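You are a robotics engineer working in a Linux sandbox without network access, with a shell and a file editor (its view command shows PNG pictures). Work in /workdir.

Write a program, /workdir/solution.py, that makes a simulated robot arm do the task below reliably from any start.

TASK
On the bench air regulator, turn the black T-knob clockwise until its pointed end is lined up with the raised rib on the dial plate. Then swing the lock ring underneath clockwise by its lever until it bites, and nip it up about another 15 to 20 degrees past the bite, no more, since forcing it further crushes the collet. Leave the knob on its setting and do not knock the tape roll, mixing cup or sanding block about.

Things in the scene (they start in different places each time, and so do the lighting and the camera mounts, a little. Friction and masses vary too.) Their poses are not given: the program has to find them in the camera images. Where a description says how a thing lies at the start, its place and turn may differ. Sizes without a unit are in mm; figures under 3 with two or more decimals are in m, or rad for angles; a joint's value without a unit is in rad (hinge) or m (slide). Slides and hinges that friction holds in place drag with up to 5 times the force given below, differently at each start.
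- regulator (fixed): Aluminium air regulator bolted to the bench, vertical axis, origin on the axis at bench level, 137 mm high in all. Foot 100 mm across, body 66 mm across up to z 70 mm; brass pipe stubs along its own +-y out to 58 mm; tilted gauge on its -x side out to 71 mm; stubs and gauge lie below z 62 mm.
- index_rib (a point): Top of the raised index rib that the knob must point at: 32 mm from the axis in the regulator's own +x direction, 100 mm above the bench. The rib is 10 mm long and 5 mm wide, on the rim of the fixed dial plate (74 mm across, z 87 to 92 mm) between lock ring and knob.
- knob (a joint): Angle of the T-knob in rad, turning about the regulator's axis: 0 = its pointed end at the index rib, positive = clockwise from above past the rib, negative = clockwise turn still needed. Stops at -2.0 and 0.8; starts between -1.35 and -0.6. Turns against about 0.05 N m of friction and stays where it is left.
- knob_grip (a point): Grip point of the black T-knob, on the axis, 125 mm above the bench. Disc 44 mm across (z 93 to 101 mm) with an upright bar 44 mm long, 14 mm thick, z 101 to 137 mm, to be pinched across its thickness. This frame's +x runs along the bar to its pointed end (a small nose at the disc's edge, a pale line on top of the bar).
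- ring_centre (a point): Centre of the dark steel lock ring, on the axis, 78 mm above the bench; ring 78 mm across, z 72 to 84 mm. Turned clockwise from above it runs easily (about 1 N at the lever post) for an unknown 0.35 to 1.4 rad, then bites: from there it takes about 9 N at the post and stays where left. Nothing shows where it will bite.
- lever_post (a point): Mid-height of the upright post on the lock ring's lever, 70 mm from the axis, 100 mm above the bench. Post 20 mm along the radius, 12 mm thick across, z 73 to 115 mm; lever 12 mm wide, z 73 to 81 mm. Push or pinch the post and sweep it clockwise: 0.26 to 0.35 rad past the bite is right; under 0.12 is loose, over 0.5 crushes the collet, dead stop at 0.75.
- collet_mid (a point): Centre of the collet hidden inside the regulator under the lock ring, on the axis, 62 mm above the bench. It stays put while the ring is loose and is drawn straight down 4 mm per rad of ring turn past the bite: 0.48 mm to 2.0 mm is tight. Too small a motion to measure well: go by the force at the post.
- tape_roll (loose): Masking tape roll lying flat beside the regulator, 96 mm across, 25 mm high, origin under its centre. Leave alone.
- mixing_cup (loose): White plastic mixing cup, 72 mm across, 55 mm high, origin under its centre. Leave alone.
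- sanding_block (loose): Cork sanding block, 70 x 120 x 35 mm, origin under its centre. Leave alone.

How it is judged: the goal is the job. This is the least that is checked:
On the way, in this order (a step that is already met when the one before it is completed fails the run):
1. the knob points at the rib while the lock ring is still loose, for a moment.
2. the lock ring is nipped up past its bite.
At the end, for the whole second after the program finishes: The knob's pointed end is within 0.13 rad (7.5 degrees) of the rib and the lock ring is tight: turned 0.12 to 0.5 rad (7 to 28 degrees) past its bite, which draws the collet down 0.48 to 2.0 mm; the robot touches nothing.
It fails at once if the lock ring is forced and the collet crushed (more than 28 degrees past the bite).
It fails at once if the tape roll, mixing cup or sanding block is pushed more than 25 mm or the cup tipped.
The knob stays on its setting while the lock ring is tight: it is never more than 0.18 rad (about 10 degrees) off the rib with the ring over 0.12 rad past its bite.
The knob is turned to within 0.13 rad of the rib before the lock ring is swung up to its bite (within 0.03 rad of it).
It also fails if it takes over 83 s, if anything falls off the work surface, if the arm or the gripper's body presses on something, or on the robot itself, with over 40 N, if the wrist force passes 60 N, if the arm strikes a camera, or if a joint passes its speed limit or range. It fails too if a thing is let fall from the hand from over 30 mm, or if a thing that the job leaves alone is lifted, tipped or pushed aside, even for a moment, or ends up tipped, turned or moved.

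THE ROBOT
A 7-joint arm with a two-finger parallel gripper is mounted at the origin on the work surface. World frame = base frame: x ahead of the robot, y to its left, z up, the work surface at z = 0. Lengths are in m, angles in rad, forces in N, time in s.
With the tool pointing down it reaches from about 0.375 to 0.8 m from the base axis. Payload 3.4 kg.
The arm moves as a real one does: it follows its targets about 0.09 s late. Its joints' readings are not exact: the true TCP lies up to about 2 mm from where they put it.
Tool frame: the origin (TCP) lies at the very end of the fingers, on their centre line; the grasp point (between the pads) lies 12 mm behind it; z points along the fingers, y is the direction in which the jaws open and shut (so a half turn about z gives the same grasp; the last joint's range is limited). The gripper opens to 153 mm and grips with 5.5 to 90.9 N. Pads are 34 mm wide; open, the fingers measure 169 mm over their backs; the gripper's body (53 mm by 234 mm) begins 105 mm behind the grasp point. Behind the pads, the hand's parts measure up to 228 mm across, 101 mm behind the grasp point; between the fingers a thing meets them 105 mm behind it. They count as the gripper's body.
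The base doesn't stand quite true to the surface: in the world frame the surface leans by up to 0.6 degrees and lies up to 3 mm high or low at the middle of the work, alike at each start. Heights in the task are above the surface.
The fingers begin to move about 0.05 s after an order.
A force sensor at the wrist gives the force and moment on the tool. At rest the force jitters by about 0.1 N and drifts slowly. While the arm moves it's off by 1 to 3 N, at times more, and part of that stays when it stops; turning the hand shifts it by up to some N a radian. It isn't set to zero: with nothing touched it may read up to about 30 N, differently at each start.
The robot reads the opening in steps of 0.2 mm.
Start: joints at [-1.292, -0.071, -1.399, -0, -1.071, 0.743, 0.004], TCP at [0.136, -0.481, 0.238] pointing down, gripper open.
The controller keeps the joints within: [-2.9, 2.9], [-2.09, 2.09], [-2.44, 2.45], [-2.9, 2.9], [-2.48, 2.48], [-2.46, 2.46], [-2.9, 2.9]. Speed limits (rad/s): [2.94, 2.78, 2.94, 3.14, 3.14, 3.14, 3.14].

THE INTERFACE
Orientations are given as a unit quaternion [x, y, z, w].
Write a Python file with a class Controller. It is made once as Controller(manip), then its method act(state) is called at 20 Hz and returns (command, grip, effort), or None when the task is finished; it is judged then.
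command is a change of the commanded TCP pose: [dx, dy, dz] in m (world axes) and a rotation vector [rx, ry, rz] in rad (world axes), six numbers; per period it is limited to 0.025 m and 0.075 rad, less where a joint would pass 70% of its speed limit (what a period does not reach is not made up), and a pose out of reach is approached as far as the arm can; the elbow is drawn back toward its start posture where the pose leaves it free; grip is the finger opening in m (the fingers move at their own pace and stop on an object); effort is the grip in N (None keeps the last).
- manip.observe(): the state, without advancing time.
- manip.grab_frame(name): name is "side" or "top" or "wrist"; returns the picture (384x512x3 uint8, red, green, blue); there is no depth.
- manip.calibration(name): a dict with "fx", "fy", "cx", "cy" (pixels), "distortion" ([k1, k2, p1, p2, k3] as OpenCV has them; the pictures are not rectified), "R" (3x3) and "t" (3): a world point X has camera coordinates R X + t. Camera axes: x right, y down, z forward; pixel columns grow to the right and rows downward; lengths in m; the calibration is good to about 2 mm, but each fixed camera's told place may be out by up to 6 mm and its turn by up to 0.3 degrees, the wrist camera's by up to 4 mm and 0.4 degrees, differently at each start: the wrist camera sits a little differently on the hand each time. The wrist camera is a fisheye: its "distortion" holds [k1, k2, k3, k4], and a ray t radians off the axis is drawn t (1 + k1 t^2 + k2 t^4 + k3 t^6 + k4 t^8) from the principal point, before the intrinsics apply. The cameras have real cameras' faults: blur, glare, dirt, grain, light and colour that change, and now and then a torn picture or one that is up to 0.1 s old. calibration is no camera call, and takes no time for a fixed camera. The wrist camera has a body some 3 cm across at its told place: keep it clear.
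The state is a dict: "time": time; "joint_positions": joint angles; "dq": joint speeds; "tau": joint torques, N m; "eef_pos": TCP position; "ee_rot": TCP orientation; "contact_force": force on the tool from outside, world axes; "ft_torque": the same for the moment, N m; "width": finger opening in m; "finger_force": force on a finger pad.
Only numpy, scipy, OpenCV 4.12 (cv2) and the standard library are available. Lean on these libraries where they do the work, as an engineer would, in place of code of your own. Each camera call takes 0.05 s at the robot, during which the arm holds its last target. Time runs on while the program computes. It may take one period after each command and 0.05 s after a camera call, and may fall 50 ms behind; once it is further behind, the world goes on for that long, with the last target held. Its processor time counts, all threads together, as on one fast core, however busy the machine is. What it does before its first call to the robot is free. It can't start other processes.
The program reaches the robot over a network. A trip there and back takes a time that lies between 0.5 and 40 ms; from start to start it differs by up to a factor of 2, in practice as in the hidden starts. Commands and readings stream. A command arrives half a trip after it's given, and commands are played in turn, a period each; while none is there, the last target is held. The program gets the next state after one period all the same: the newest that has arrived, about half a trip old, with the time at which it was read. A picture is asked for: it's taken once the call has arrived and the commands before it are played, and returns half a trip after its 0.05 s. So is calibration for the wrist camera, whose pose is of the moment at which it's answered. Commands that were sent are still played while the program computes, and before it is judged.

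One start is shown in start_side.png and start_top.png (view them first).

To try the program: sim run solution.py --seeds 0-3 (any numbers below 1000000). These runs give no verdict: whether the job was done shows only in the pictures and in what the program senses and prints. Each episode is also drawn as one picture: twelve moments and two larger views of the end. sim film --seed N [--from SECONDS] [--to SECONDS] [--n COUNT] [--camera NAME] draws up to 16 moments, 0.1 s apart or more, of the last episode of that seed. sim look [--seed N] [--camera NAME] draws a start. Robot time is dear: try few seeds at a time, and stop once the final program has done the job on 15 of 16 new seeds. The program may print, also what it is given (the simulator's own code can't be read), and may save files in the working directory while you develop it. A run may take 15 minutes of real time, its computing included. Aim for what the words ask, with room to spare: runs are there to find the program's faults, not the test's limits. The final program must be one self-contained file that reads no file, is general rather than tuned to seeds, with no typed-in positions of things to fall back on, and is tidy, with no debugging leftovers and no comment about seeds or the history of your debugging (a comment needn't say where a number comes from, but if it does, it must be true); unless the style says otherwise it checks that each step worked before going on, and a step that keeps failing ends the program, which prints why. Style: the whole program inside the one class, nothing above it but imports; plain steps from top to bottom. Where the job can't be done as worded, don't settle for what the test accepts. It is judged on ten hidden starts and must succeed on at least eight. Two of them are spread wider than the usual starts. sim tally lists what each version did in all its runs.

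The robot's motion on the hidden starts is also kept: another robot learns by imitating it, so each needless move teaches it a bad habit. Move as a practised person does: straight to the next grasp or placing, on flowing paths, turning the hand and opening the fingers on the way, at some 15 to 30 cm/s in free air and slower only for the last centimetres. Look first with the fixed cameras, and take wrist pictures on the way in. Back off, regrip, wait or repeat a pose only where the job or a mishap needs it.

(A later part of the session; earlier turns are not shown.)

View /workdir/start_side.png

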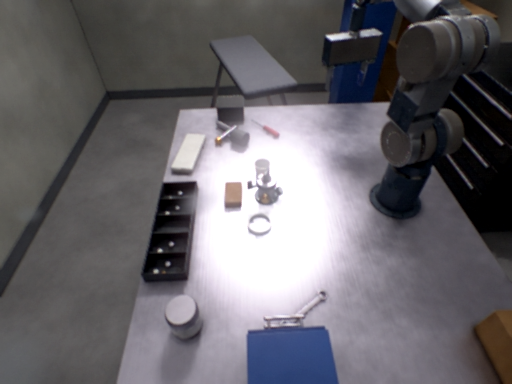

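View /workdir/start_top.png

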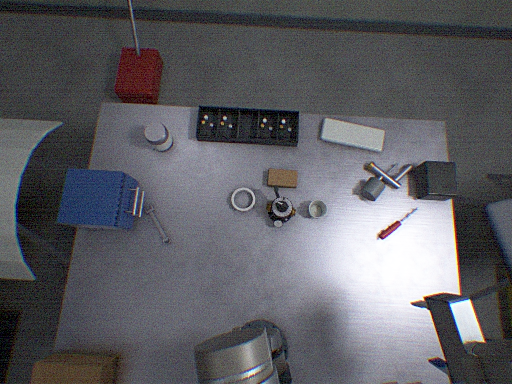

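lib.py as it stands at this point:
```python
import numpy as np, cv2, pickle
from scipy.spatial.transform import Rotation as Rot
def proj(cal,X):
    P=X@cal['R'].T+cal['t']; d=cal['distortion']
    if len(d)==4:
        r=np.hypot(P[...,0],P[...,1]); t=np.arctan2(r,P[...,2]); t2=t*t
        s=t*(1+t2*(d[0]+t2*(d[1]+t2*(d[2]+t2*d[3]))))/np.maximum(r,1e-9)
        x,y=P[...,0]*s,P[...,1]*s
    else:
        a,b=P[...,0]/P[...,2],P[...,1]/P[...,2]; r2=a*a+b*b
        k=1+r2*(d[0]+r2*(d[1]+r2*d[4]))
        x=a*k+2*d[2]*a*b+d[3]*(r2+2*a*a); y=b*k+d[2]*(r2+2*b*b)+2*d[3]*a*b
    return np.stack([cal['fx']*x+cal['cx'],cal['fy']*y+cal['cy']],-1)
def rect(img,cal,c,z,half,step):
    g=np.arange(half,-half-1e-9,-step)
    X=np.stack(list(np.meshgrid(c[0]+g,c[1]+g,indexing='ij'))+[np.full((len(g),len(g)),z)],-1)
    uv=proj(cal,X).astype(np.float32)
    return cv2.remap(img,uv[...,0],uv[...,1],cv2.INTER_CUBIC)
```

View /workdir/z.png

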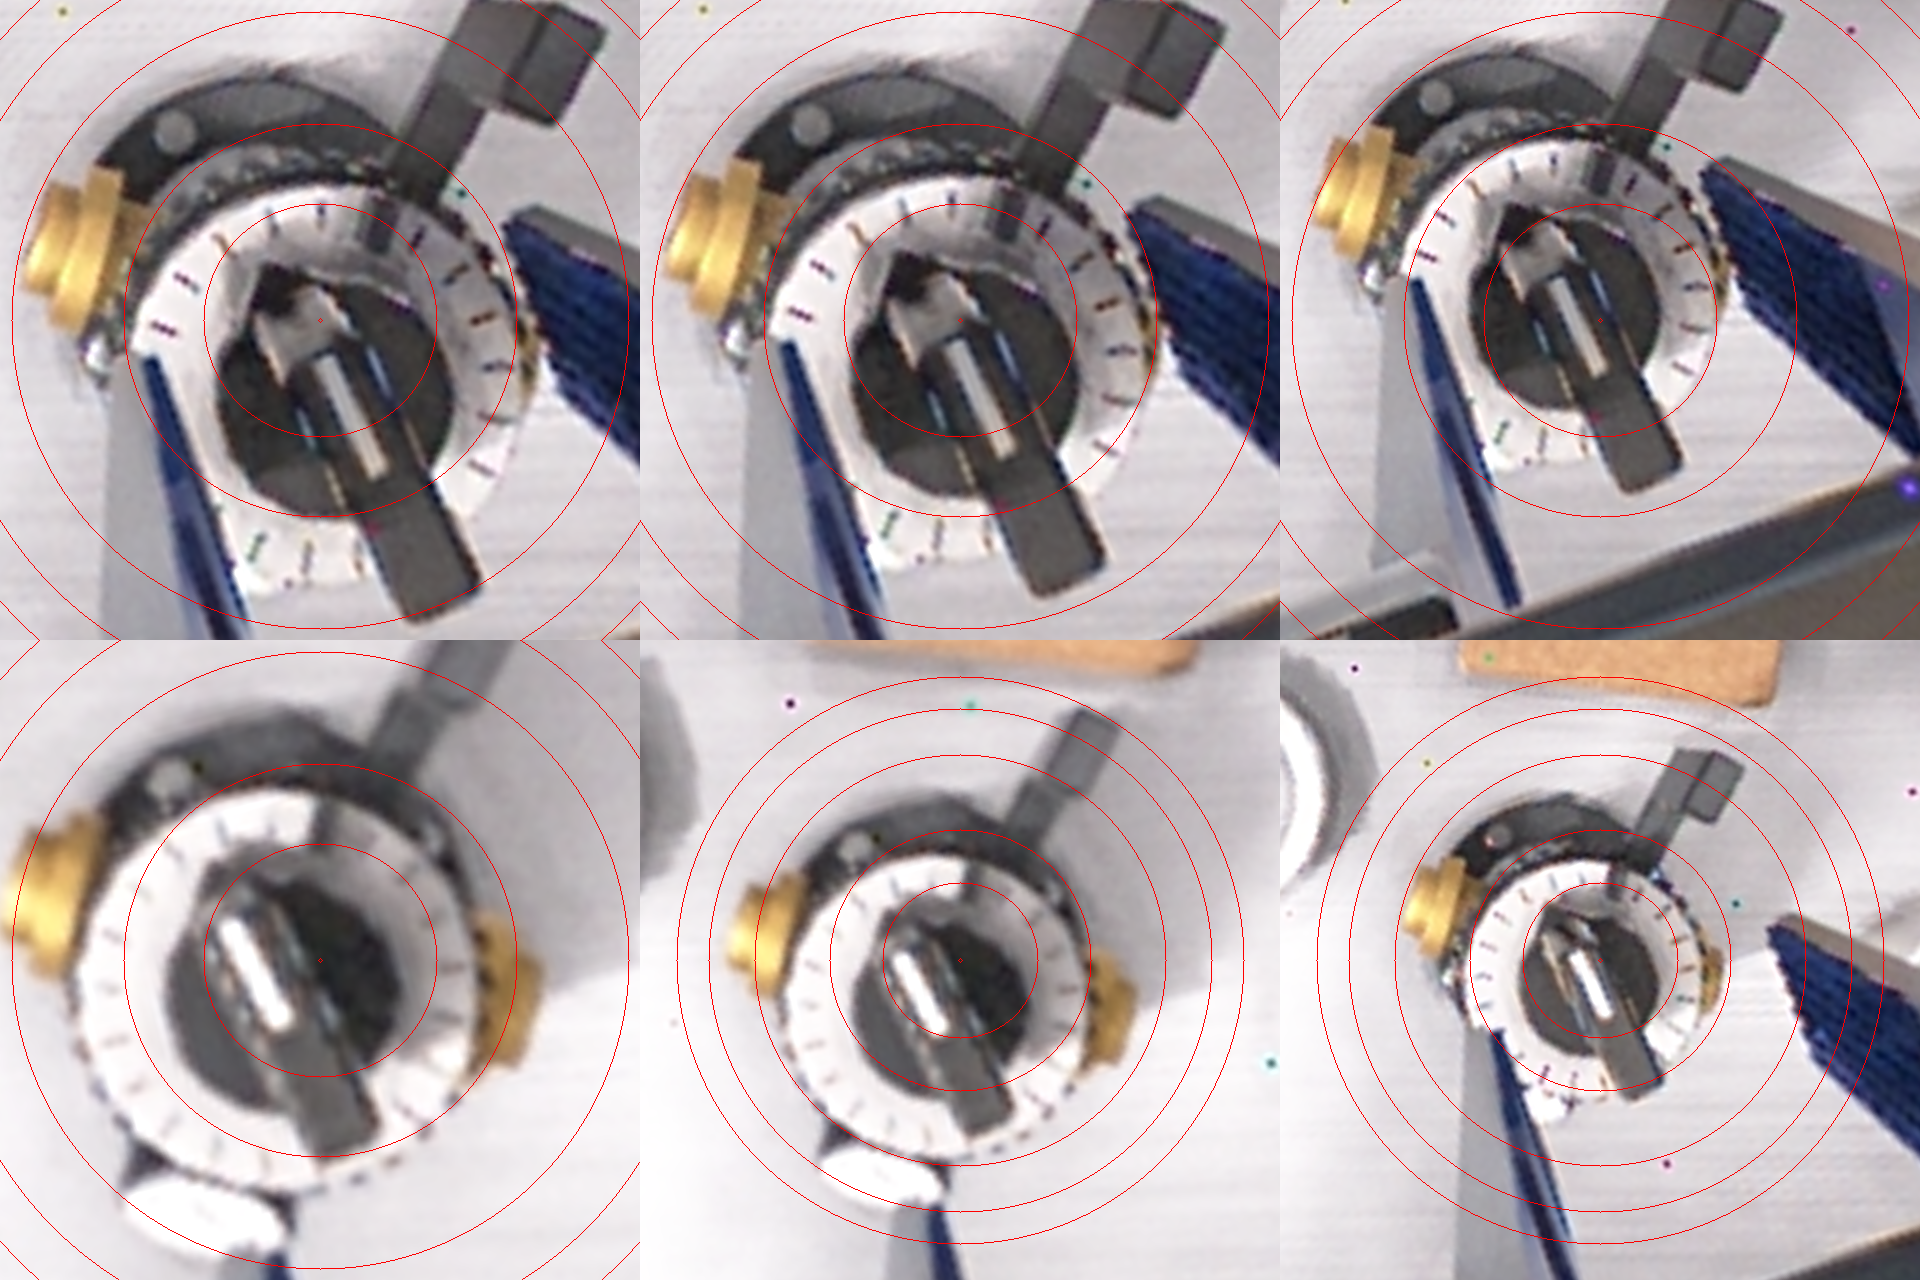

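```bash
cd /workdir; mkdir -p looks; for s in $(seq 0 71); do p=$(sim look --seed $s --camera top | awk '{print $2}'); mv $p looks/t$s.png; done; ls looks | wc -l
cat > vis.py <<'E'
import cv2
import numpy as np
from scipy.ndimage import maximum_filter
from scipy.spatial.transform import Rotation

class V:
    DIAL_Z = 0.092
    @staticmethod
    def project(cal, points):
        matrix = np.array([[cal["fx"], 0, cal["cx"]], [0, cal["fy"], cal["cy"]], [0, 0, 1]])
        distortion = np.asarray(cal["distortion"], float)
        lens = cv2.fisheye if len(distortion) == 4 else cv2
        pixels = lens.projectPoints(points.reshape(-1, 1, 3), cv2.Rodrigues(cal["R"])[0], cal["t"], matrix, distortion)[0]
        return pixels.reshape(points.shape[:-1] + (2,)).astype(np.float32)

    def flatten(self, picture, cal, centre, half, pitch):
        """Redraw a picture on the plane of the dial: columns along world x, rows along world y."""
        cells = int(np.ceil(2 * half / pitch / 8))
        corner = np.asarray(centre) - pitch * (8 * cells - 1) / 2
        ticks = (8 * np.arange(cells) + 3.5) * pitch
        x, y = np.meshgrid(corner[0] + ticks, corner[1] + ticks)
        pixels = self.project(cal, np.dstack([x, y, np.full_like(x, self.DIAL_Z)]))
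        flat = cv2.remap(picture.astype(np.float32), cv2.resize(pixels, None, fx=8, fy=8), None, cv2.INTER_CUBIC, borderMode=cv2.BORDER_REPLICATE)
        red, green, blue = cv2.split(flat)
        return {"grey": (red + green + blue) / 3, "yellow": (red + green) / 2 - blue, "corner": corner, "pitch": pitch, "eye": -cal["R"].T @ cal["t"], "rgb":flat}

    def pix(self, view, points, poses):
        x, y, lift, angle = np.asarray(poses, np.float32).T[..., None]
        px, py, pz = np.asarray(points, np.float32).T
        cos, sin, eye = np.cos(angle), np.sin(angle), view["eye"].astype(np.float32)
        scale = (eye[2] - self.DIAL_Z) / (eye[2] - pz - lift)
        u = eye[0] + (x + cos * px - sin * py - eye[0]) * scale - view["corner"][0]
        v = eye[1] + (y + sin * px + cos * py - eye[1]) * scale - view["corner"][1]
        return np.float32(u / view["pitch"]), np.float32(v / view["pitch"])
    def sample(self, view, points, poses, channel="grey"):
        return cv2.remap(view[channel], *self.pix(view,points,poses), cv2.INTER_LINEAR, borderMode=cv2.BORDER_REPLICATE)

    @staticmethod
    def grid(*axes):
        return np.stack(np.meshgrid(*axes, indexing="ij"), -1).reshape(-1, len(axes))
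    @staticmethod
    def circle(radius, z, count=36):
        a = np.linspace(0, 2 * np.pi, count, endpoint=False)
        return np.c_[radius * np.cos(a), radius * np.sin(a), np.full(count, z)]

    def dial_score(self, view, poses, gap):
        disc = self.sample(view, self.circle(0.022 + gap, 0.101), poses) - self.sample(view, self.circle(0.022 - gap, 0.101), poses)
        rim = self.sample(view, self.circle(0.037 - gap, 0.092), poses) - self.sample(view, self.circle(0.037 + gap, 0.092), poses)
        return disc, rim

    def top(self, picture, cal):
        view = self.flatten(picture, cal, (0.55, 0), 0.5, 0.002)
        r = np.hypot(*np.mgrid[-21:22, -21:22]) * view["pitch"]
        template = cv2.GaussianBlur(np.float32((r > 0.022) & (r < 0.036)), None, 1.2)
        match = cv2.matchTemplate(view["grey"], template, cv2.TM_CCOEFF_NORMED)
        rows, cols = np.nonzero(match == maximum_filter(match, 15))
        order = np.argsort(-match[rows, cols])[:12]
        return view, [(view["corner"] + (np.array([cols[i], rows[i]]) + 21) * view["pitch"], match[rows[i], cols[i]]) for i in order]
E
cat > t1.py <<'E'
from lib import *
from vis import V
import time
v=V(); cal=pickle.load(open('data/s0.pkl','rb'))['top_cal']
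T=[]
for s in range(72):
    im=cv2.imread(f'looks/t{s}.png')[...,::-1]
    t=time.process_time(); view,c=v.top(im,cal); t=time.process_time()-t
    print(s,c[0][0].round(3),[round(float(x[1]),2) for x in c[:4]],round(t,3))
    T.append(rect(np.ascontiguousarray(im),cal,c[0][0],.092,.1,.001)[:200,:200])
cv2.imwrite('z.png',np.vstack([np.hstack(T[i:i+9]) for i in range(0,72,9)])[...,::-1])
E
python3 t1.py
```

View /workdir/z.png

```text
72
0 [ 0.543 -0.087] [0.67, 0.57, 0.55, 0.54] 0.03
1 [0.561 0.033] [0.64, 0.56, 0.45, 0.42] 0.024
2 [ 0.485 -0.191] [0.71, 0.53, 0.39, 0.37] 0.022
3 [ 0.535 -0.255] [0.67, 0.59, 0.38, 0.38] 0.02
4 [0.453 0.007] [0.71, 0.57, 0.41, 0.39] 0.022
5 [ 0.559 -0.263] [0.72, 0.59, 0.42, 0.39] 0.019
6 [0.509 0.013] [0.58, 0.38, 0.36, 0.35] 0.021
7 [0.491 0.089] [0.57, 0.45, 0.4, 0.38] 0.02
8 [ 0.515 -0.047] [0.64, 0.43, 0.4, 0.4] 0.022
9 [ 0.563 -0.193] [0.57, 0.52, 0.49, 0.38] 0.019
10 [ 0.601 -0.057] [0.59, 0.51, 0.43, 0.4] 0.019
11 [ 0.495 -0.091] [0.49, 0.43, 0.42, 0.37] 0.021
12 [0.463 0.159] [0.66, 0.51, 0.36, 0.35] 0.021
13 [ 0.505 -0.041] [0.65, 0.5, 0.5, 0.39] 0.021
14 [0.619 0.131] [0.5, 0.4, 0.39, 0.38] 0.023
15 [0.551 0.027] [0.55, 0.52, 0.37, 0.36] 0.019
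16 [0.465 0.005] [0.6, 0.53, 0.43, 0.36] 0.021
17 [ 0.491 -0.035] [0.7, 0.63, 0.53, 0.51] 0.022
18 [0.523 0.113] [0.59, 0.41, 0.4, 0.36] 0.021
19 [0.563 0.035] [0.64, 0.39, 0.38, 0.38] 0.021
20 [0.557 0.077] [0.52, 0.4, 0.4, 0.39] 0.021
21 [0.563 0.201] [0.5, 0.43, 0.42, 0.41] 0.021
22 [ 0.505 -0.289] [0.58, 0.49, 0.39, 0.38] 0.021
23 [ 0.545 -0.041] [0.58, 0.47, 0.36, 0.36] 0.02
24 [ 0.461 -0.105] [0.58, 0.58, 0.39, 0.36] 0.023
25 [0.809 0.419] [0.54, 0.44, 0.37, 0.37] 0.021
26 [ 0.477 -0.199] [0.65, 0.55, 0.54, 0.4] 0.021
27 [0.835 0.065] [0.43, 0.41, 0.4, 0.38] 0.023
28 [0.599 0.095] [0.63, 0.55, 0.37, 0.36] 0.024
29 [ 0.615 -0.281] [0.67, 0.54, 0.4, 0.39] 0.023
30 [ 0.561 -0.095] [0.54, 0.49, 0.44, 0.35] 0.022
31 [ 0.615 -0.347] [0.66, 0.44, 0.42, 0.42] 0.022
32 [0.579 0.129] [0.66, 0.4, 0.4, 0.39] 0.02
33 [0.603 0.023] [0.64, 0.56, 0.46, 0.44] 0.024
34 [ 0.587 -0.031] [0.63, 0.58, 0.4, 0.36] 0.022
35 [ 0.439 -0.159] [0.61, 0.48, 0.43, 0.41] 0.021
36 [ 0.503 -0.171] [0.59, 0.54, 0.4, 0.38] 0.023
37 [0.549 0.033] [0.73, 0.71, 0.57, 0.41] 0.021
38 [0.803 0.433] [0.46, 0.45, 0.44, 0.41] 0.021
39 [0.527 0.131] [0.51, 0.4, 0.39, 0.37] 0.022
40 [0.773 0.447] [0.57, 0.56, 0.49, 0.43] 0.024
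41 [0.813 0.417] [0.54, 0.54, 0.41, 0.38] 0.021
42 [ 0.615 -0.009] [0.52, 0.46, 0.39, 0.36] 0.026
43 [ 0.485 -0.185] [0.69, 0.5, 0.41, 0.4] 0.021
44 [ 0.607 -0.161] [0.53, 0.49, 0.39, 0.37] 0.022
45 [ 0.513 -0.029] [0.67, 0.54, 0.48, 0.45] 0.025
46 [ 0.521 -0.181] [0.56, 0.52, 0.45, 0.44] 0.023
47 [0.607 0.247] [0.42, 0.38, 0.38, 0.36] 0.022
48 [ 0.481 -0.133] [0.62, 0.56, 0.43, 0.4] 0.022
49 [0.549 0.071] [0.63, 0.47, 0.45, 0.37] 0.025
50 [0.481 0.055] [0.65, 0.4, 0.38, 0.37] 0.02
51 [0.481 0.043] [0.62, 0.58, 0.4, 0.38] 0.023
52 [ 0.453 -0.105] [0.5, 0.46, 0.43, 0.39] 0.019
53 [0.431 0.133] [0.72, 0.37, 0.36, 0.35] 0.023
54 [ 0.509 -0.059] [0.64, 0.51, 0.44, 0.44] 0.022
55 [0.477 0.035] [0.51, 0.49, 0.42, 0.38] 0.021
56 [ 0.597 -0.089] [0.59, 0.55, 0.43, 0.42] 0.022
57 [ 0.593 -0.037] [0.64, 0.54, 0.54, 0.42] 0.02
58 [0.545 0.173] [0.57, 0.55, 0.49, 0.4] 0.019
59 [0.503 0.093] [0.6, 0.55, 0.41, 0.38] 0.024
60 [ 0.465 -0.161] [0.67, 0.41, 0.36, 0.36] 0.025
61 [0.811 0.413] [0.49, 0.48, 0.43, 0.43] 0.02
62 [ 0.495 -0.017] [0.57, 0.4, 0.38, 0.38] 0.023
63 [0.493 0.251] [0.47, 0.42, 0.41, 0.39] 0.022
64 [0.497 0.063] [0.54, 0.53, 0.39, 0.38] 0.022
65 [ 0.571 -0.079] [0.53, 0.35, 0.34, 0.33] 0.022
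66 [0.623 0.027] [0.67, 0.53, 0.42, 0.41] 0.02
67 [ 0.453 -0.141] [0.67, 0.56, 0.39, 0.38] 0.02
68 [0.563 0.107] [0.64, 0.53, 0.38, 0.38] 0.021
69 [0.589 0.067] [0.59, 0.45, 0.36, 0.36] 0.025
70 [ 0.565 -0.195] [0.63, 0.54, 0.43, 0.42] 0.022
71 [ 0.537 -0.025] [0.67, 0.55, 0.42, 0.38] 0.024
```

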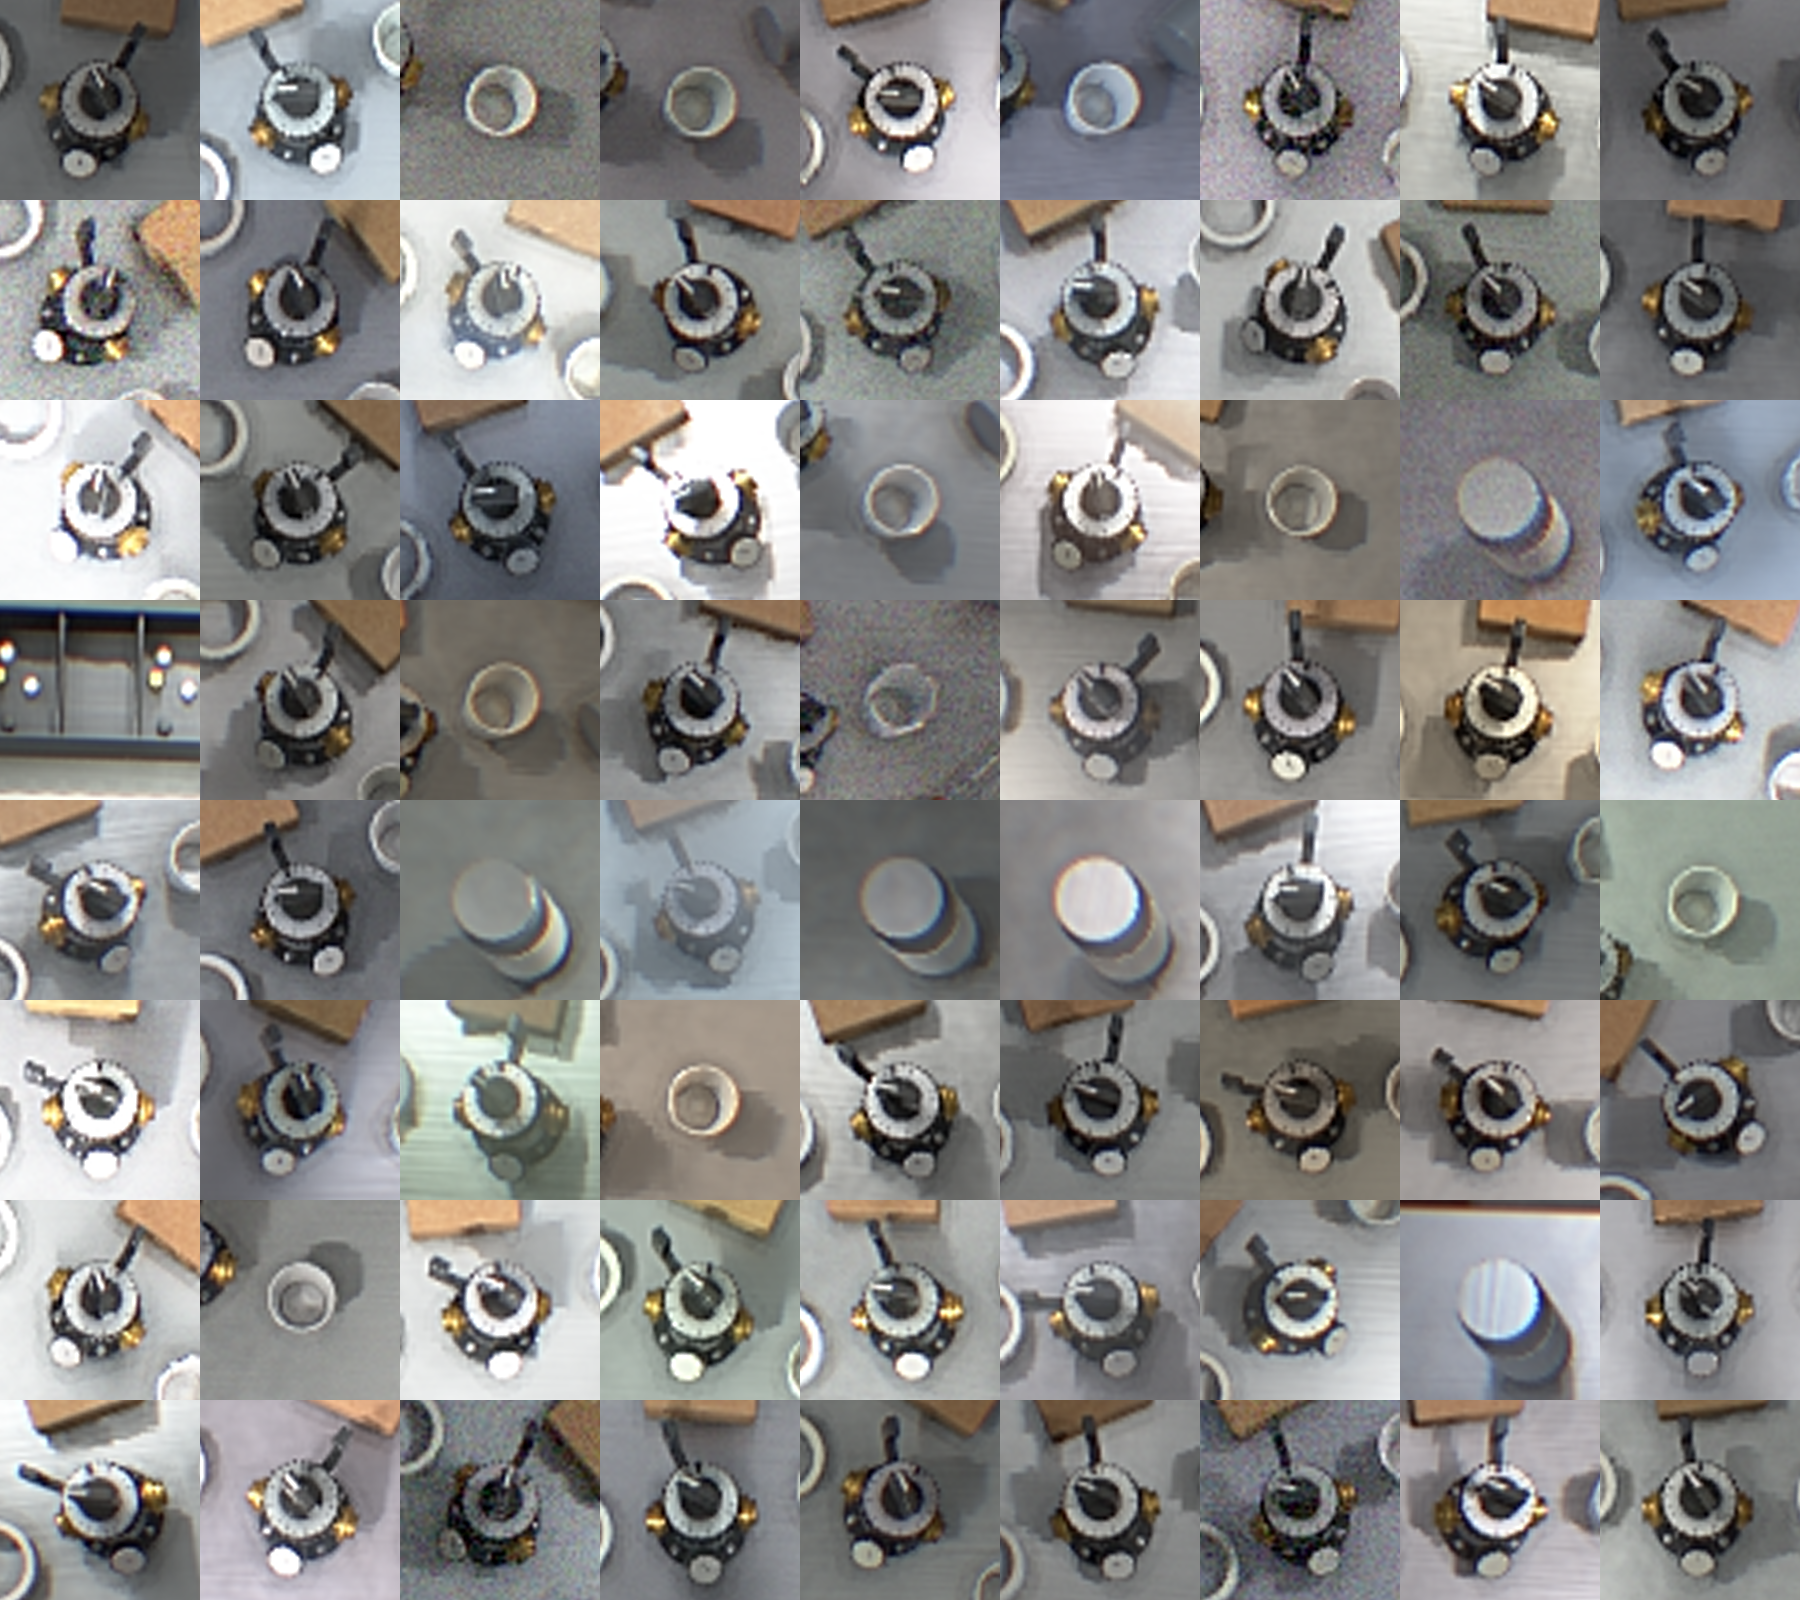

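```bash
cd /workdir; cat > solution.py <<'E'
import cv2
import numpy as np
from scipy.ndimage import maximum_filter
from scipy.spatial.transform import Rotation


class Controller:
    """Sets the regulator's T-knob to the index rib, then nips up the lock ring.

    A pose is (x, y, z, yaw) with the tool pointing down. Angles are world
    headings, so a clockwise turn lowers them.
    """

    PERIOD = 0.05
    DIAL_Z = 0.092
    POST_RADIUS = 0.070

    class Failure(Exception):
        """A step did not work; the message says why."""

    def __init__(self, manip):
        self.manip = manip

    # ---------------------------------------------------------------- vision

    @staticmethod
    def grid(*axes):
        return np.stack(np.meshgrid(*axes, indexing="ij"), -1).reshape(-1, len(axes))

    @staticmethod
    def circle(radius, z, count):
        angles = np.linspace(0, 2 * np.pi, count, endpoint=False)
        return np.c_[radius * np.cos(angles), radius * np.sin(angles), np.full(count, z)]

    def flatten(self, picture, camera, centre, half, pitch):
        """Redraw a picture on the plane of the dial: columns along world x, rows along world y."""
        cells = int(np.ceil(half / pitch / 4))
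        corner = np.asarray(centre) - pitch * (8 * cells - 1) / 2
        ticks = (8 * np.arange(cells) + 3.5) * pitch
        points = self.grid(corner[0] + ticks, corner[1] + ticks, [self.DIAL_Z])
        matrix = np.array([[camera["fx"], 0, camera["cx"]], [0, camera["fy"], camera["cy"]], [0, 0, 1]])
        distortion = np.asarray(camera["distortion"], float)
        lens = cv2.fisheye if len(distortion) == 4 else cv2
        pixels = lens.projectPoints(points[:, None], cv2.Rodrigues(camera["R"])[0], camera["t"], matrix, distortion)[0]
        pixels = cv2.resize(np.float32(pixels).reshape(cells, cells, 2).swapaxes(0, 1), None, fx=8, fy=8)
        red, green, blue = cv2.split(cv2.remap(np.float32(picture), pixels, None, cv2.INTER_LINEAR))
        return {"grey": (red + green + blue) / 3, "yellow": (red + green) / 2 - blue,
                "corner": corner, "pitch": pitch, "eye": -camera["R"].T @ camera["t"]}

    def sample(self, view, points, poses, channel="grey"):
        """What a view shows at a part's points (columns) for each pose of the part (rows)."""
        x, y, z, yaw = np.float32(poses).T[..., None]
        px, py, pz = np.float32(points).T
        eye = np.float32(view["eye"])
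        scale = (eye[2] - self.DIAL_Z) / (eye[2] - z - pz)
        u = eye[0] + (x + np.cos(yaw) * px - np.sin(yaw) * py - eye[0]) * scale - view["corner"][0]
        v = eye[1] + (y + np.sin(yaw) * px + np.cos(yaw) * py - eye[1]) * scale - view["corner"][1]
        return cv2.remap(view[channel], np.float32(u / view["pitch"]), np.float32(v / view["pitch"]), cv2.INTER_LINEAR)

    def match_regulator(self, view, poses):
        """How much each pose looks like the whole regulator: pale dial and gauge, dark knob and ring, brass stubs."""
        dial = self.circle(0.029, 0.092, 16)
        pale = np.r_[dial, self.circle(0.007, 0.050, 6) + [-0.058, 0, 0]]
        dark = np.r_[self.circle(0.016, 0.101, 12), self.circle(0.040, 0.084, 8),
                     self.grid([-0.034, -0.028], [-0.028, 0.028], [0.012])]
        grey = self.sample(view, np.r_[pale, dark], poses)
        wanted = np.r_[np.ones(len(pale)), np.zeros(len(dark))]
        spread = grey.std(1) + 3
        shading = grey @ (wanted - wanted.mean()) / (len(wanted) * wanted.std() * spread)
        stubs = [self.sample(view, self.grid([-0.006, 0, 0.006], [0.045 * side, 0.052 * side], [0.045]), poses, "yellow").mean(1)
                 for side in (-1, 1)]
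        brass = np.maximum(np.array(stubs) - self.sample(view, dial, poses, "yellow").mean(1), 0) / spread
        return shading + 0.25 * np.tanh(brass).sum(0)

    def match_dial(self, view, poses, gap):
        """Contrast across the edges of the knob's disc and of the dial, sampled a gap either side."""
        pale = np.r_[self.circle(0.022 + gap, 0.101, 48), self.circle(0.037 - gap, 0.092, 48)]
        dark = np.r_[self.circle(0.022 - gap, 0.101, 48), self.circle(0.037 + gap, 0.092, 48)]
        return np.tanh((self.sample(view, pale, poses) - self.sample(view, dark, poses)) / view["range"]).mean(1)

    def match_stripe(self, view, poses, radii, z, flank, flank_z):
        """How much darker a radial stripe is than its two flanks: one row a flank."""
        middle = self.sample(view, self.grid(radii, [0], [z]), poses)
        return np.array([(self.sample(view, self.grid(radii, [side], [flank_z]), poses) - middle).mean(1)
                         for side in (-flank, flank)]) / view["range"]

    def match_rib(self, view, poses):
        radii = np.linspace(0.029, 0.035, 5)
        beside = [self.sample(view, self.grid(radii, side * np.array([0.0035, 0.0045, 0.0055]), [0.098]), poses).mean(1)
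                  for side in (-1, 1)]
        rib = self.sample(view, self.grid(radii, [-0.0015, 0, 0.0015], [0.098]), poses).mean(1)
        return (0.5 * np.min(beside, 0) + 0.5 * np.mean(beside, 0) - rib) / view["range"]

    def match_knob(self, view, poses):
        """The pale line on top of the bar and the dark nose at the disc's edge."""
        line = -self.match_stripe(view, poses, np.linspace(0.004, 0.019, 8), 0.137, 0.0045, 0.137).mean(0)
        nose = self.match_stripe(view, poses, [0.0225, 0.0235, 0.0245], 0.101, 0.007, 0.101).min(0)
        return line + nose

    def match_lever(self, view, poses):
        """The dark lever and the top of its post against whatever lies beside them."""
        score = 0
        for radii, z in ((np.linspace(0.048, 0.078, 10), 0.078), (np.linspace(0.062, 0.078, 6), 0.115)):
            flanks = [self.sample(view, self.grid(radii, [0.009 * side], [z]), poses)
                      - self.sample(view, self.grid(radii, [0.003 * side], [z]), poses) for side in (-1, 1)]
            score += np.tanh(3 * np.mean(flanks, 2) / view["range"]).mean(0) / 2
        return score

    def best_heading(self, match, view, axis, headings):
        scores = match(view, self.grid(*axis[:, None], headings))
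        return headings[scores.argmax()], scores.max()

    def set_range(self, view, centre):
        """Note the contrast between dial and knob, against which the other contrasts are measured."""
        patch = self.sample(view, self.grid(*[np.linspace(-0.03, 0.03, 21)] * 2, [self.DIAL_Z]), [[*centre, 0, 0]])
        view["range"] = np.ptp(np.percentile(patch, [10, 90])) + 5

    def find_regulator(self, picture, camera):
        """Rough axis and headings of rib, knob and lever in the top camera's picture; None if not seen."""
        view = self.flatten(picture, camera, (0.5, 0), 0.5, 0.002)
        radius = np.hypot(*np.mgrid[-21:22, -21:22]) * view["pitch"]
        template = cv2.GaussianBlur(np.float32((radius > 0.022) & (radius < 0.036)), None, 1.2)
        likeness = cv2.matchTemplate(view["grey"], template, cv2.TM_CCOEFF_NORMED)
        rows, columns = np.nonzero(likeness == maximum_filter(likeness, 15))
        centres = view["corner"] + (np.c_[columns, rows] + 21) * view["pitch"]
        nudges = [-0.002, 0, 0.002]
        poses = np.concatenate([self.grid(x + nudges, y + nudges, [0], np.arange(-np.pi, np.pi, 0.08))
                                for x, y in centres[np.argsort(-likeness[rows, columns])[:25]]])
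        scores = self.match_regulator(view, poses)
        axis, rib = poses[scores.argmax(), :3], poses[scores.argmax(), 3]
        self.set_range(view, axis[:2])
        knob, ks = self.best_heading(self.match_knob, view, axis, rib + np.arange(0.5, 1.45, 0.03))
        lever, ls = self.best_heading(self.match_lever, view, axis, rib + np.arange(-2.2, 2.2, 0.03))
        far = np.linalg.norm(poses[:,:2]-axis[:2],axis=1)>.02
        return {"axis": axis, "rib": rib, "knob": knob, "lever": lever, "q": (scores.max(), scores[far].max(), ks, ls)}

    def measure_regulator(self, picture, camera, guess, reach):
        """Axis and headings in a wrist picture, searched for within reach of a guess; None if not seen."""
        axis = guess["axis"]
        view = self.flatten(picture, camera, axis[:2], 0.13, 0.0006)
        self.set_range(view, axis[:2])
        for span, step, heights, gap in ((reach, 0.002, [0], 0.003), (0.003, 0.001, [-0.006, -0.003, 0, 0.003, 0.006], 0.0015),
                                         (0.0008, 0.0004, [-0.002, -0.001, 0, 0.001, 0.002], 0.0012)):
            steps = np.arange(-span, span + step / 2, step)
            shifts = self.grid(steps, steps, heights)
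            sight = axis + [0, 0, self.DIAL_Z] - view["eye"]
            shifts[:, :2] += shifts[:, 2:] * sight[:2] / sight[2]
            scores = self.match_dial(view, np.c_[axis + shifts, np.zeros(len(shifts))], gap)
            axis = axis + shifts[scores.argmax()]
            self.set_range(view, axis[:2])
        swing = np.arange(-0.45, 0.45, 0.01)
        rib, rs = self.best_heading(self.match_rib, view, axis, guess["rib"] + swing)
        knob, ks = self.best_heading(self.match_knob, view, axis, guess["knob"] + 2*swing)
        lever, ls = self.best_heading(self.match_lever, view, axis, guess["lever"] + swing)
        return {"axis": axis, "rib": rib, "knob": knob, "lever": lever, "q": (scores.max(), rs, ks, ls)}
E
cat >> lib.py <<'E'
def overlay(im,cal,m,half=.1,n=200):
    ax=m['axis']; r=rect(np.ascontiguousarray(im),cal,ax[:2],.092,half,2*half/n)[:n,:n].copy()
    eye=-cal['R'].T@cal['t']
    def P(rad,a,z):
        p=ax+[rad*np.cos(a),rad*np.sin(a),z]; p=eye+(p-eye)*(eye[2]-.092)/(eye[2]-p[2])
        return (int(round((half-(p[1]-ax[1]))/(2*half)*n)),int(round((half-(p[0]-ax[0]))/(2*half)*n)))
    for a in np.arange(0,6.28,.2):
        for rad,z in ((.022,.101),(.037,.092)): cv2.circle(r,P(rad,a,z),0,(0,255,0),-1)
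    cv2.line(r,P(.027,m['rib'],.1),P(.045,m['rib'],.1),(255,0,0))
    cv2.line(r,P(.0,m['knob'],.137),P(.03,m['knob'],.137),(255,0,255))
    cv2.line(r,P(.06,m['lever'],.115),P(.08,m['lever'],.115),(0,255,255))
    return r
def sheet(T,w,name='z.png'):
    T=T+[T[0]*0]*(-len(T)%w)
    cv2.imwrite(name,np.vstack([np.hstack(T[i:i+w]) for i in range(0,len(T),w)])[...,::-1])
np.set_printoptions(precision=3,suppress=True,linewidth=200)
E
cat > t1.py <<'E'
from lib import *
from solution import Controller
import time
v=Controller(None); cal=pickle.load(open('data/s0.pkl','rb'))['top_cal']
T=[]
for s in range(72):
    im=cv2.imread(f'looks/t{s}.png')[...,::-1]
    t=time.process_time(); m=v.find_regulator(im,cal); t=time.process_time()-t
    print(s,m['axis'],np.array([m['rib'],m['knob']-m['rib'],m['lever']-m['rib']]),np.array(m['q']),round(t,3))
    T.append(overlay(im,cal,m))
sheet(T,9)
E
python3 t1.py
```

View /workdir/z.png

```text
0 [ 0.541 -0.085  0.   ] [-0.342  0.68  -0.19 ] [1.131 0.674 0.855 0.767] 0.125
1 [0.561 0.033 0.   ] [0.618 0.92  0.02 ] [1.181 0.832 1.201 0.836] 0.235
2 [ 0.537 -0.063  0.   ] [-0.342  0.71   0.41 ] [1.188 0.791 1.333 0.895] 0.226
3 [ 0.575 -0.135  0.   ] [-0.262  1.43   0.59 ] [1.14  0.732 1.033 0.61 ] 0.237
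4 [0.451 0.005 0.   ] [0.378 1.01  0.5  ] [1.21  0.717 0.776 0.806] 0.236
5 [ 0.593 -0.151  0.   ] [-0.262  0.71  -0.01 ] [1.104 0.717 1.036 0.905] 0.237
6 [0.509 0.013 0.   ] [-0.022  0.62  -0.07 ] [1.181 0.805 1.218 0.905] 0.238
7 [0.489 0.089 0.   ] [-0.262  1.19   0.26 ] [1.135 0.619 0.73  0.531] 0.252
8 [ 0.515 -0.045  0.   ] [0.138 0.86  0.47 ] [1.139 0.615 0.994 0.809] 0.24
9 [ 0.561 -0.191  0.   ] [-0.822  0.62   1.01 ] [1.161 0.76  1.077 0.841] 0.239
10 [ 0.599 -0.055  0.   ] [-0.742  1.13   0.38 ] [1.197 0.728 1.268 0.734] 0.223
11 [ 0.493 -0.089  0.   ] [-0.582  0.62   1.13 ] [1.187 0.659 0.803 0.89 ] 0.243
12 [0.463 0.161 0.   ] [-0.182  0.65   0.35 ] [1.083 0.697 0.415 0.868] 0.253
13 [ 0.505 -0.043  0.   ] [0.298 1.16  0.44 ] [1.14  0.731 1.277 0.899] 0.224
14 [0.619 0.133 0.   ] [ 0.298  1.13  -0.31 ] [1.14  0.8   0.826 0.687] 0.235
15 [0.551 0.029 0.   ] [2.138 0.92  1.01 ] [1.126 0.638 0.149 0.357] 0.237
16 [0.463 0.007 0.   ] [-0.102  0.71   0.5  ] [1.149 0.62  0.599 0.969] 0.221
17 [ 0.491 -0.035  0.   ] [-0.182  1.16   0.23 ] [1.19  0.686 1.205 0.814] 0.211
18 [0.525 0.115 0.   ] [2.218 1.34  1.22 ] [1.156 0.72  0.295 0.545] 0.24
19 [0.565 0.037 0.   ] [-0.662  1.19  -0.22 ] [1.082 0.725 1.007 0.551] 0.225
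20 [0.559 0.079 0.   ] [0.378 1.4   0.35 ] [1.151 0.63  1.157 0.734] 0.209
21 [0.561 0.199 0.   ] [0.698 1.13  0.32 ] [0.955 0.617 0.594 0.414] 0.203
22 [ 0.591 -0.173  0.   ] [-0.422  0.89  -0.01 ] [1.205 0.756 0.958 0.63 ] 0.207
23 [ 0.545 -0.041  0.   ] [ 2.458  0.5   -0.16 ] [1.083 0.604 0.095 0.347] 0.222
24 [0.475 0.027 0.   ] [-0.182  1.07  -0.07 ] [1.105 0.656 1.255 0.866] 0.206
25 [ 0.505 -0.131  0.   ] [-0.502  1.37   0.17 ] [1.007 0.601 0.693 0.525] 0.209
26 [ 0.477 -0.199  0.   ] [0.218 0.77  0.2  ] [1.183 0.663 1.295 0.556] 0.222
27 [0.537 0.007 0.   ] [2.458 1.19  0.56 ] [1.109 0.584 0.155 0.351] 0.237
28 [0.601 0.095 0.   ] [-0.582  1.34   0.08 ] [1.026 0.617 0.961 0.397] 0.237
29 [ 0.597 -0.171  0.   ] [0.058 1.43  1.22 ] [1.018 0.673 0.741 0.554] 0.253
30 [ 0.559 -0.093  0.   ] [-0.422  0.98   0.11 ] [1.078 0.612 0.685 0.847] 0.253
31 [ 0.599 -0.243  0.   ] [-2.982  0.5   -0.94 ] [1.03  0.81  0.122 0.606] 0.225
32 [0.579 0.129 0.   ] [-0.102  1.01  -0.67 ] [1.025 0.643 0.518 0.628] 0.219
33 [0.603 0.025 0.   ] [-0.102  0.71   0.14 ] [1.187 0.665 1.326 0.849] 0.239
34 [ 0.587 -0.031  0.   ] [-0.182  1.28  -0.07 ] [0.992 0.702 0.8   0.39 ] 0.237
35 [ 0.439 -0.157  0.   ] [-0.502  1.01   0.26 ] [1.239 0.694 0.765 0.675] 0.237
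36 [ 0.503 -0.173  0.   ] [-2.822  1.22  -1.27 ] [1.092 0.743 0.424 0.334] 0.226
37 [0.551 0.031 0.   ] [ 0.458  1.28  -0.01 ] [1.149 0.605 1.015 0.671] 0.209
38 [ 0.461 -0.047  0.   ] [0.298 1.1   0.5  ] [1.133 0.657 0.882 0.889] 0.194
39 [0.529 0.131 0.   ] [0.298 1.01  0.14 ] [0.994 0.685 0.591 0.567] 0.224
40 [ 0.523 -0.023  0.   ] [-0.822  0.92  -0.1  ] [1.168 0.646 0.786 0.68 ] 0.255
41 [ 0.517 -0.053  0.   ] [-2.822  1.13  -0.46 ] [0.995 0.699 0.273 0.235] 0.207
42 [ 0.613 -0.009  0.   ] [-2.662  0.95  -0.52 ] [0.992 0.775 0.045 0.278] 0.224
43 [ 0.485 -0.187  0.   ] [0.298 0.86  0.38 ] [1.116 0.593 0.969 0.551] 0.195
44 [ 0.545 -0.043  0.   ] [0.298 0.86  0.8  ] [1.105 0.676 1.09  0.886] 0.223
45 [ 0.511 -0.029  0.   ] [0.058 0.98  1.07 ] [1.25  0.67  0.828 0.772] 0.207
46 [ 0.521 -0.181  0.   ] [-0.422  0.77   0.89 ] [1.163 0.62  1.003 0.508] 0.223
47 [0.607 0.245 0.   ] [-3.062  0.59  -0.13 ] [1.004 0.575 0.131 0.22 ] 0.209
48 [0.465 0.005 0.   ] [0.218 1.16  0.86 ] [1.166 0.724 1.354 0.941] 0.221
49 [0.547 0.069 0.   ] [0.218 1.04  0.65 ] [1.133 0.668 1.178 0.655] 0.221
50 [0.483 0.053 0.   ] [-0.022  1.43  -0.19 ] [1.108 0.602 0.892 0.95 ] 0.268
51 [0.483 0.043 0.   ] [0.298 1.19  1.07 ] [1.103 0.738 1.247 0.785] 0.238
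52 [ 0.455 -0.105  0.   ] [-0.262  1.28   1.25 ] [1.048 0.616 0.944 0.709] 0.211
53 [0.433 0.133 0.   ] [ 0.858  1.43  -0.07 ] [1.215 0.608 0.495 0.874] 0.21
54 [ 0.511 -0.057  0.   ] [-0.742  1.04   0.17 ] [1.241 0.659 0.754 0.716] 0.237
55 [0.527 0.161 0.   ] [-0.182  1.04  -0.19 ] [1.155 0.647 0.765 0.624] 0.223
56 [ 0.597 -0.089  0.   ] [0.218 0.92  0.89 ] [1.191 0.668 1.037 0.693] 0.219
57 [ 0.591 -0.037  0.   ] [-0.182  0.86   0.77 ] [1.14  0.692 0.851 0.86 ] 0.222
58 [0.543 0.171 0.   ] [0.138 1.13  0.23 ] [1.152 0.583 0.784 0.872] 0.208
59 [0.503 0.093 0.   ] [0.218 1.25  1.37 ] [1.157 0.673 0.889 0.665] 0.225
60 [ 0.467 -0.161  0.   ] [ 0.938  0.8   -0.19 ] [1.021 0.602 0.807 0.514] 0.209
61 [0.571 0.111 0.   ] [ 0.298  0.95  -0.79 ] [1.095 0.688 0.911 0.586] 0.208
62 [ 0.493 -0.015  0.   ] [ 0.138  0.65  -0.28 ] [1.202 0.73  0.864 0.849] 0.224
63 [0.491 0.249 0.   ] [-2.742  0.98   0.35 ] [ 1.114  0.821 -0.017  0.364] 0.224
64 [0.497 0.063 0.   ] [-0.342  1.07  -0.28 ] [1.144 0.778 0.745 0.713] 0.236
65 [ 0.573 -0.077  0.   ] [-0.822  0.62   0.38 ] [1.039 0.707 0.207 0.71 ] 0.221
66 [0.621 0.027 0.   ] [0.138 0.83  0.29 ] [1.187 0.62  1.017 0.65 ] 0.212
67 [ 0.455 -0.139  0.   ] [-0.422  0.74   0.53 ] [1.172 0.685 1.099 0.812] 0.222
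68 [0.561 0.109 0.   ] [ 0.218  0.83  -0.13 ] [1.098 0.574 0.959 0.794] 0.218
69 [0.587 0.067 0.   ] [ 0.378  0.89  -0.04 ] [1.104 0.659 0.662 0.849] 0.222
70 [ 0.565 -0.195  0.   ] [-0.022  1.25   0.08 ] [1.116 0.742 0.888 0.571] 0.224
71 [ 0.537 -0.025  0.   ] [-0.022  0.68   0.23 ] [1.17  0.681 1.387 0.779] 0.225
```

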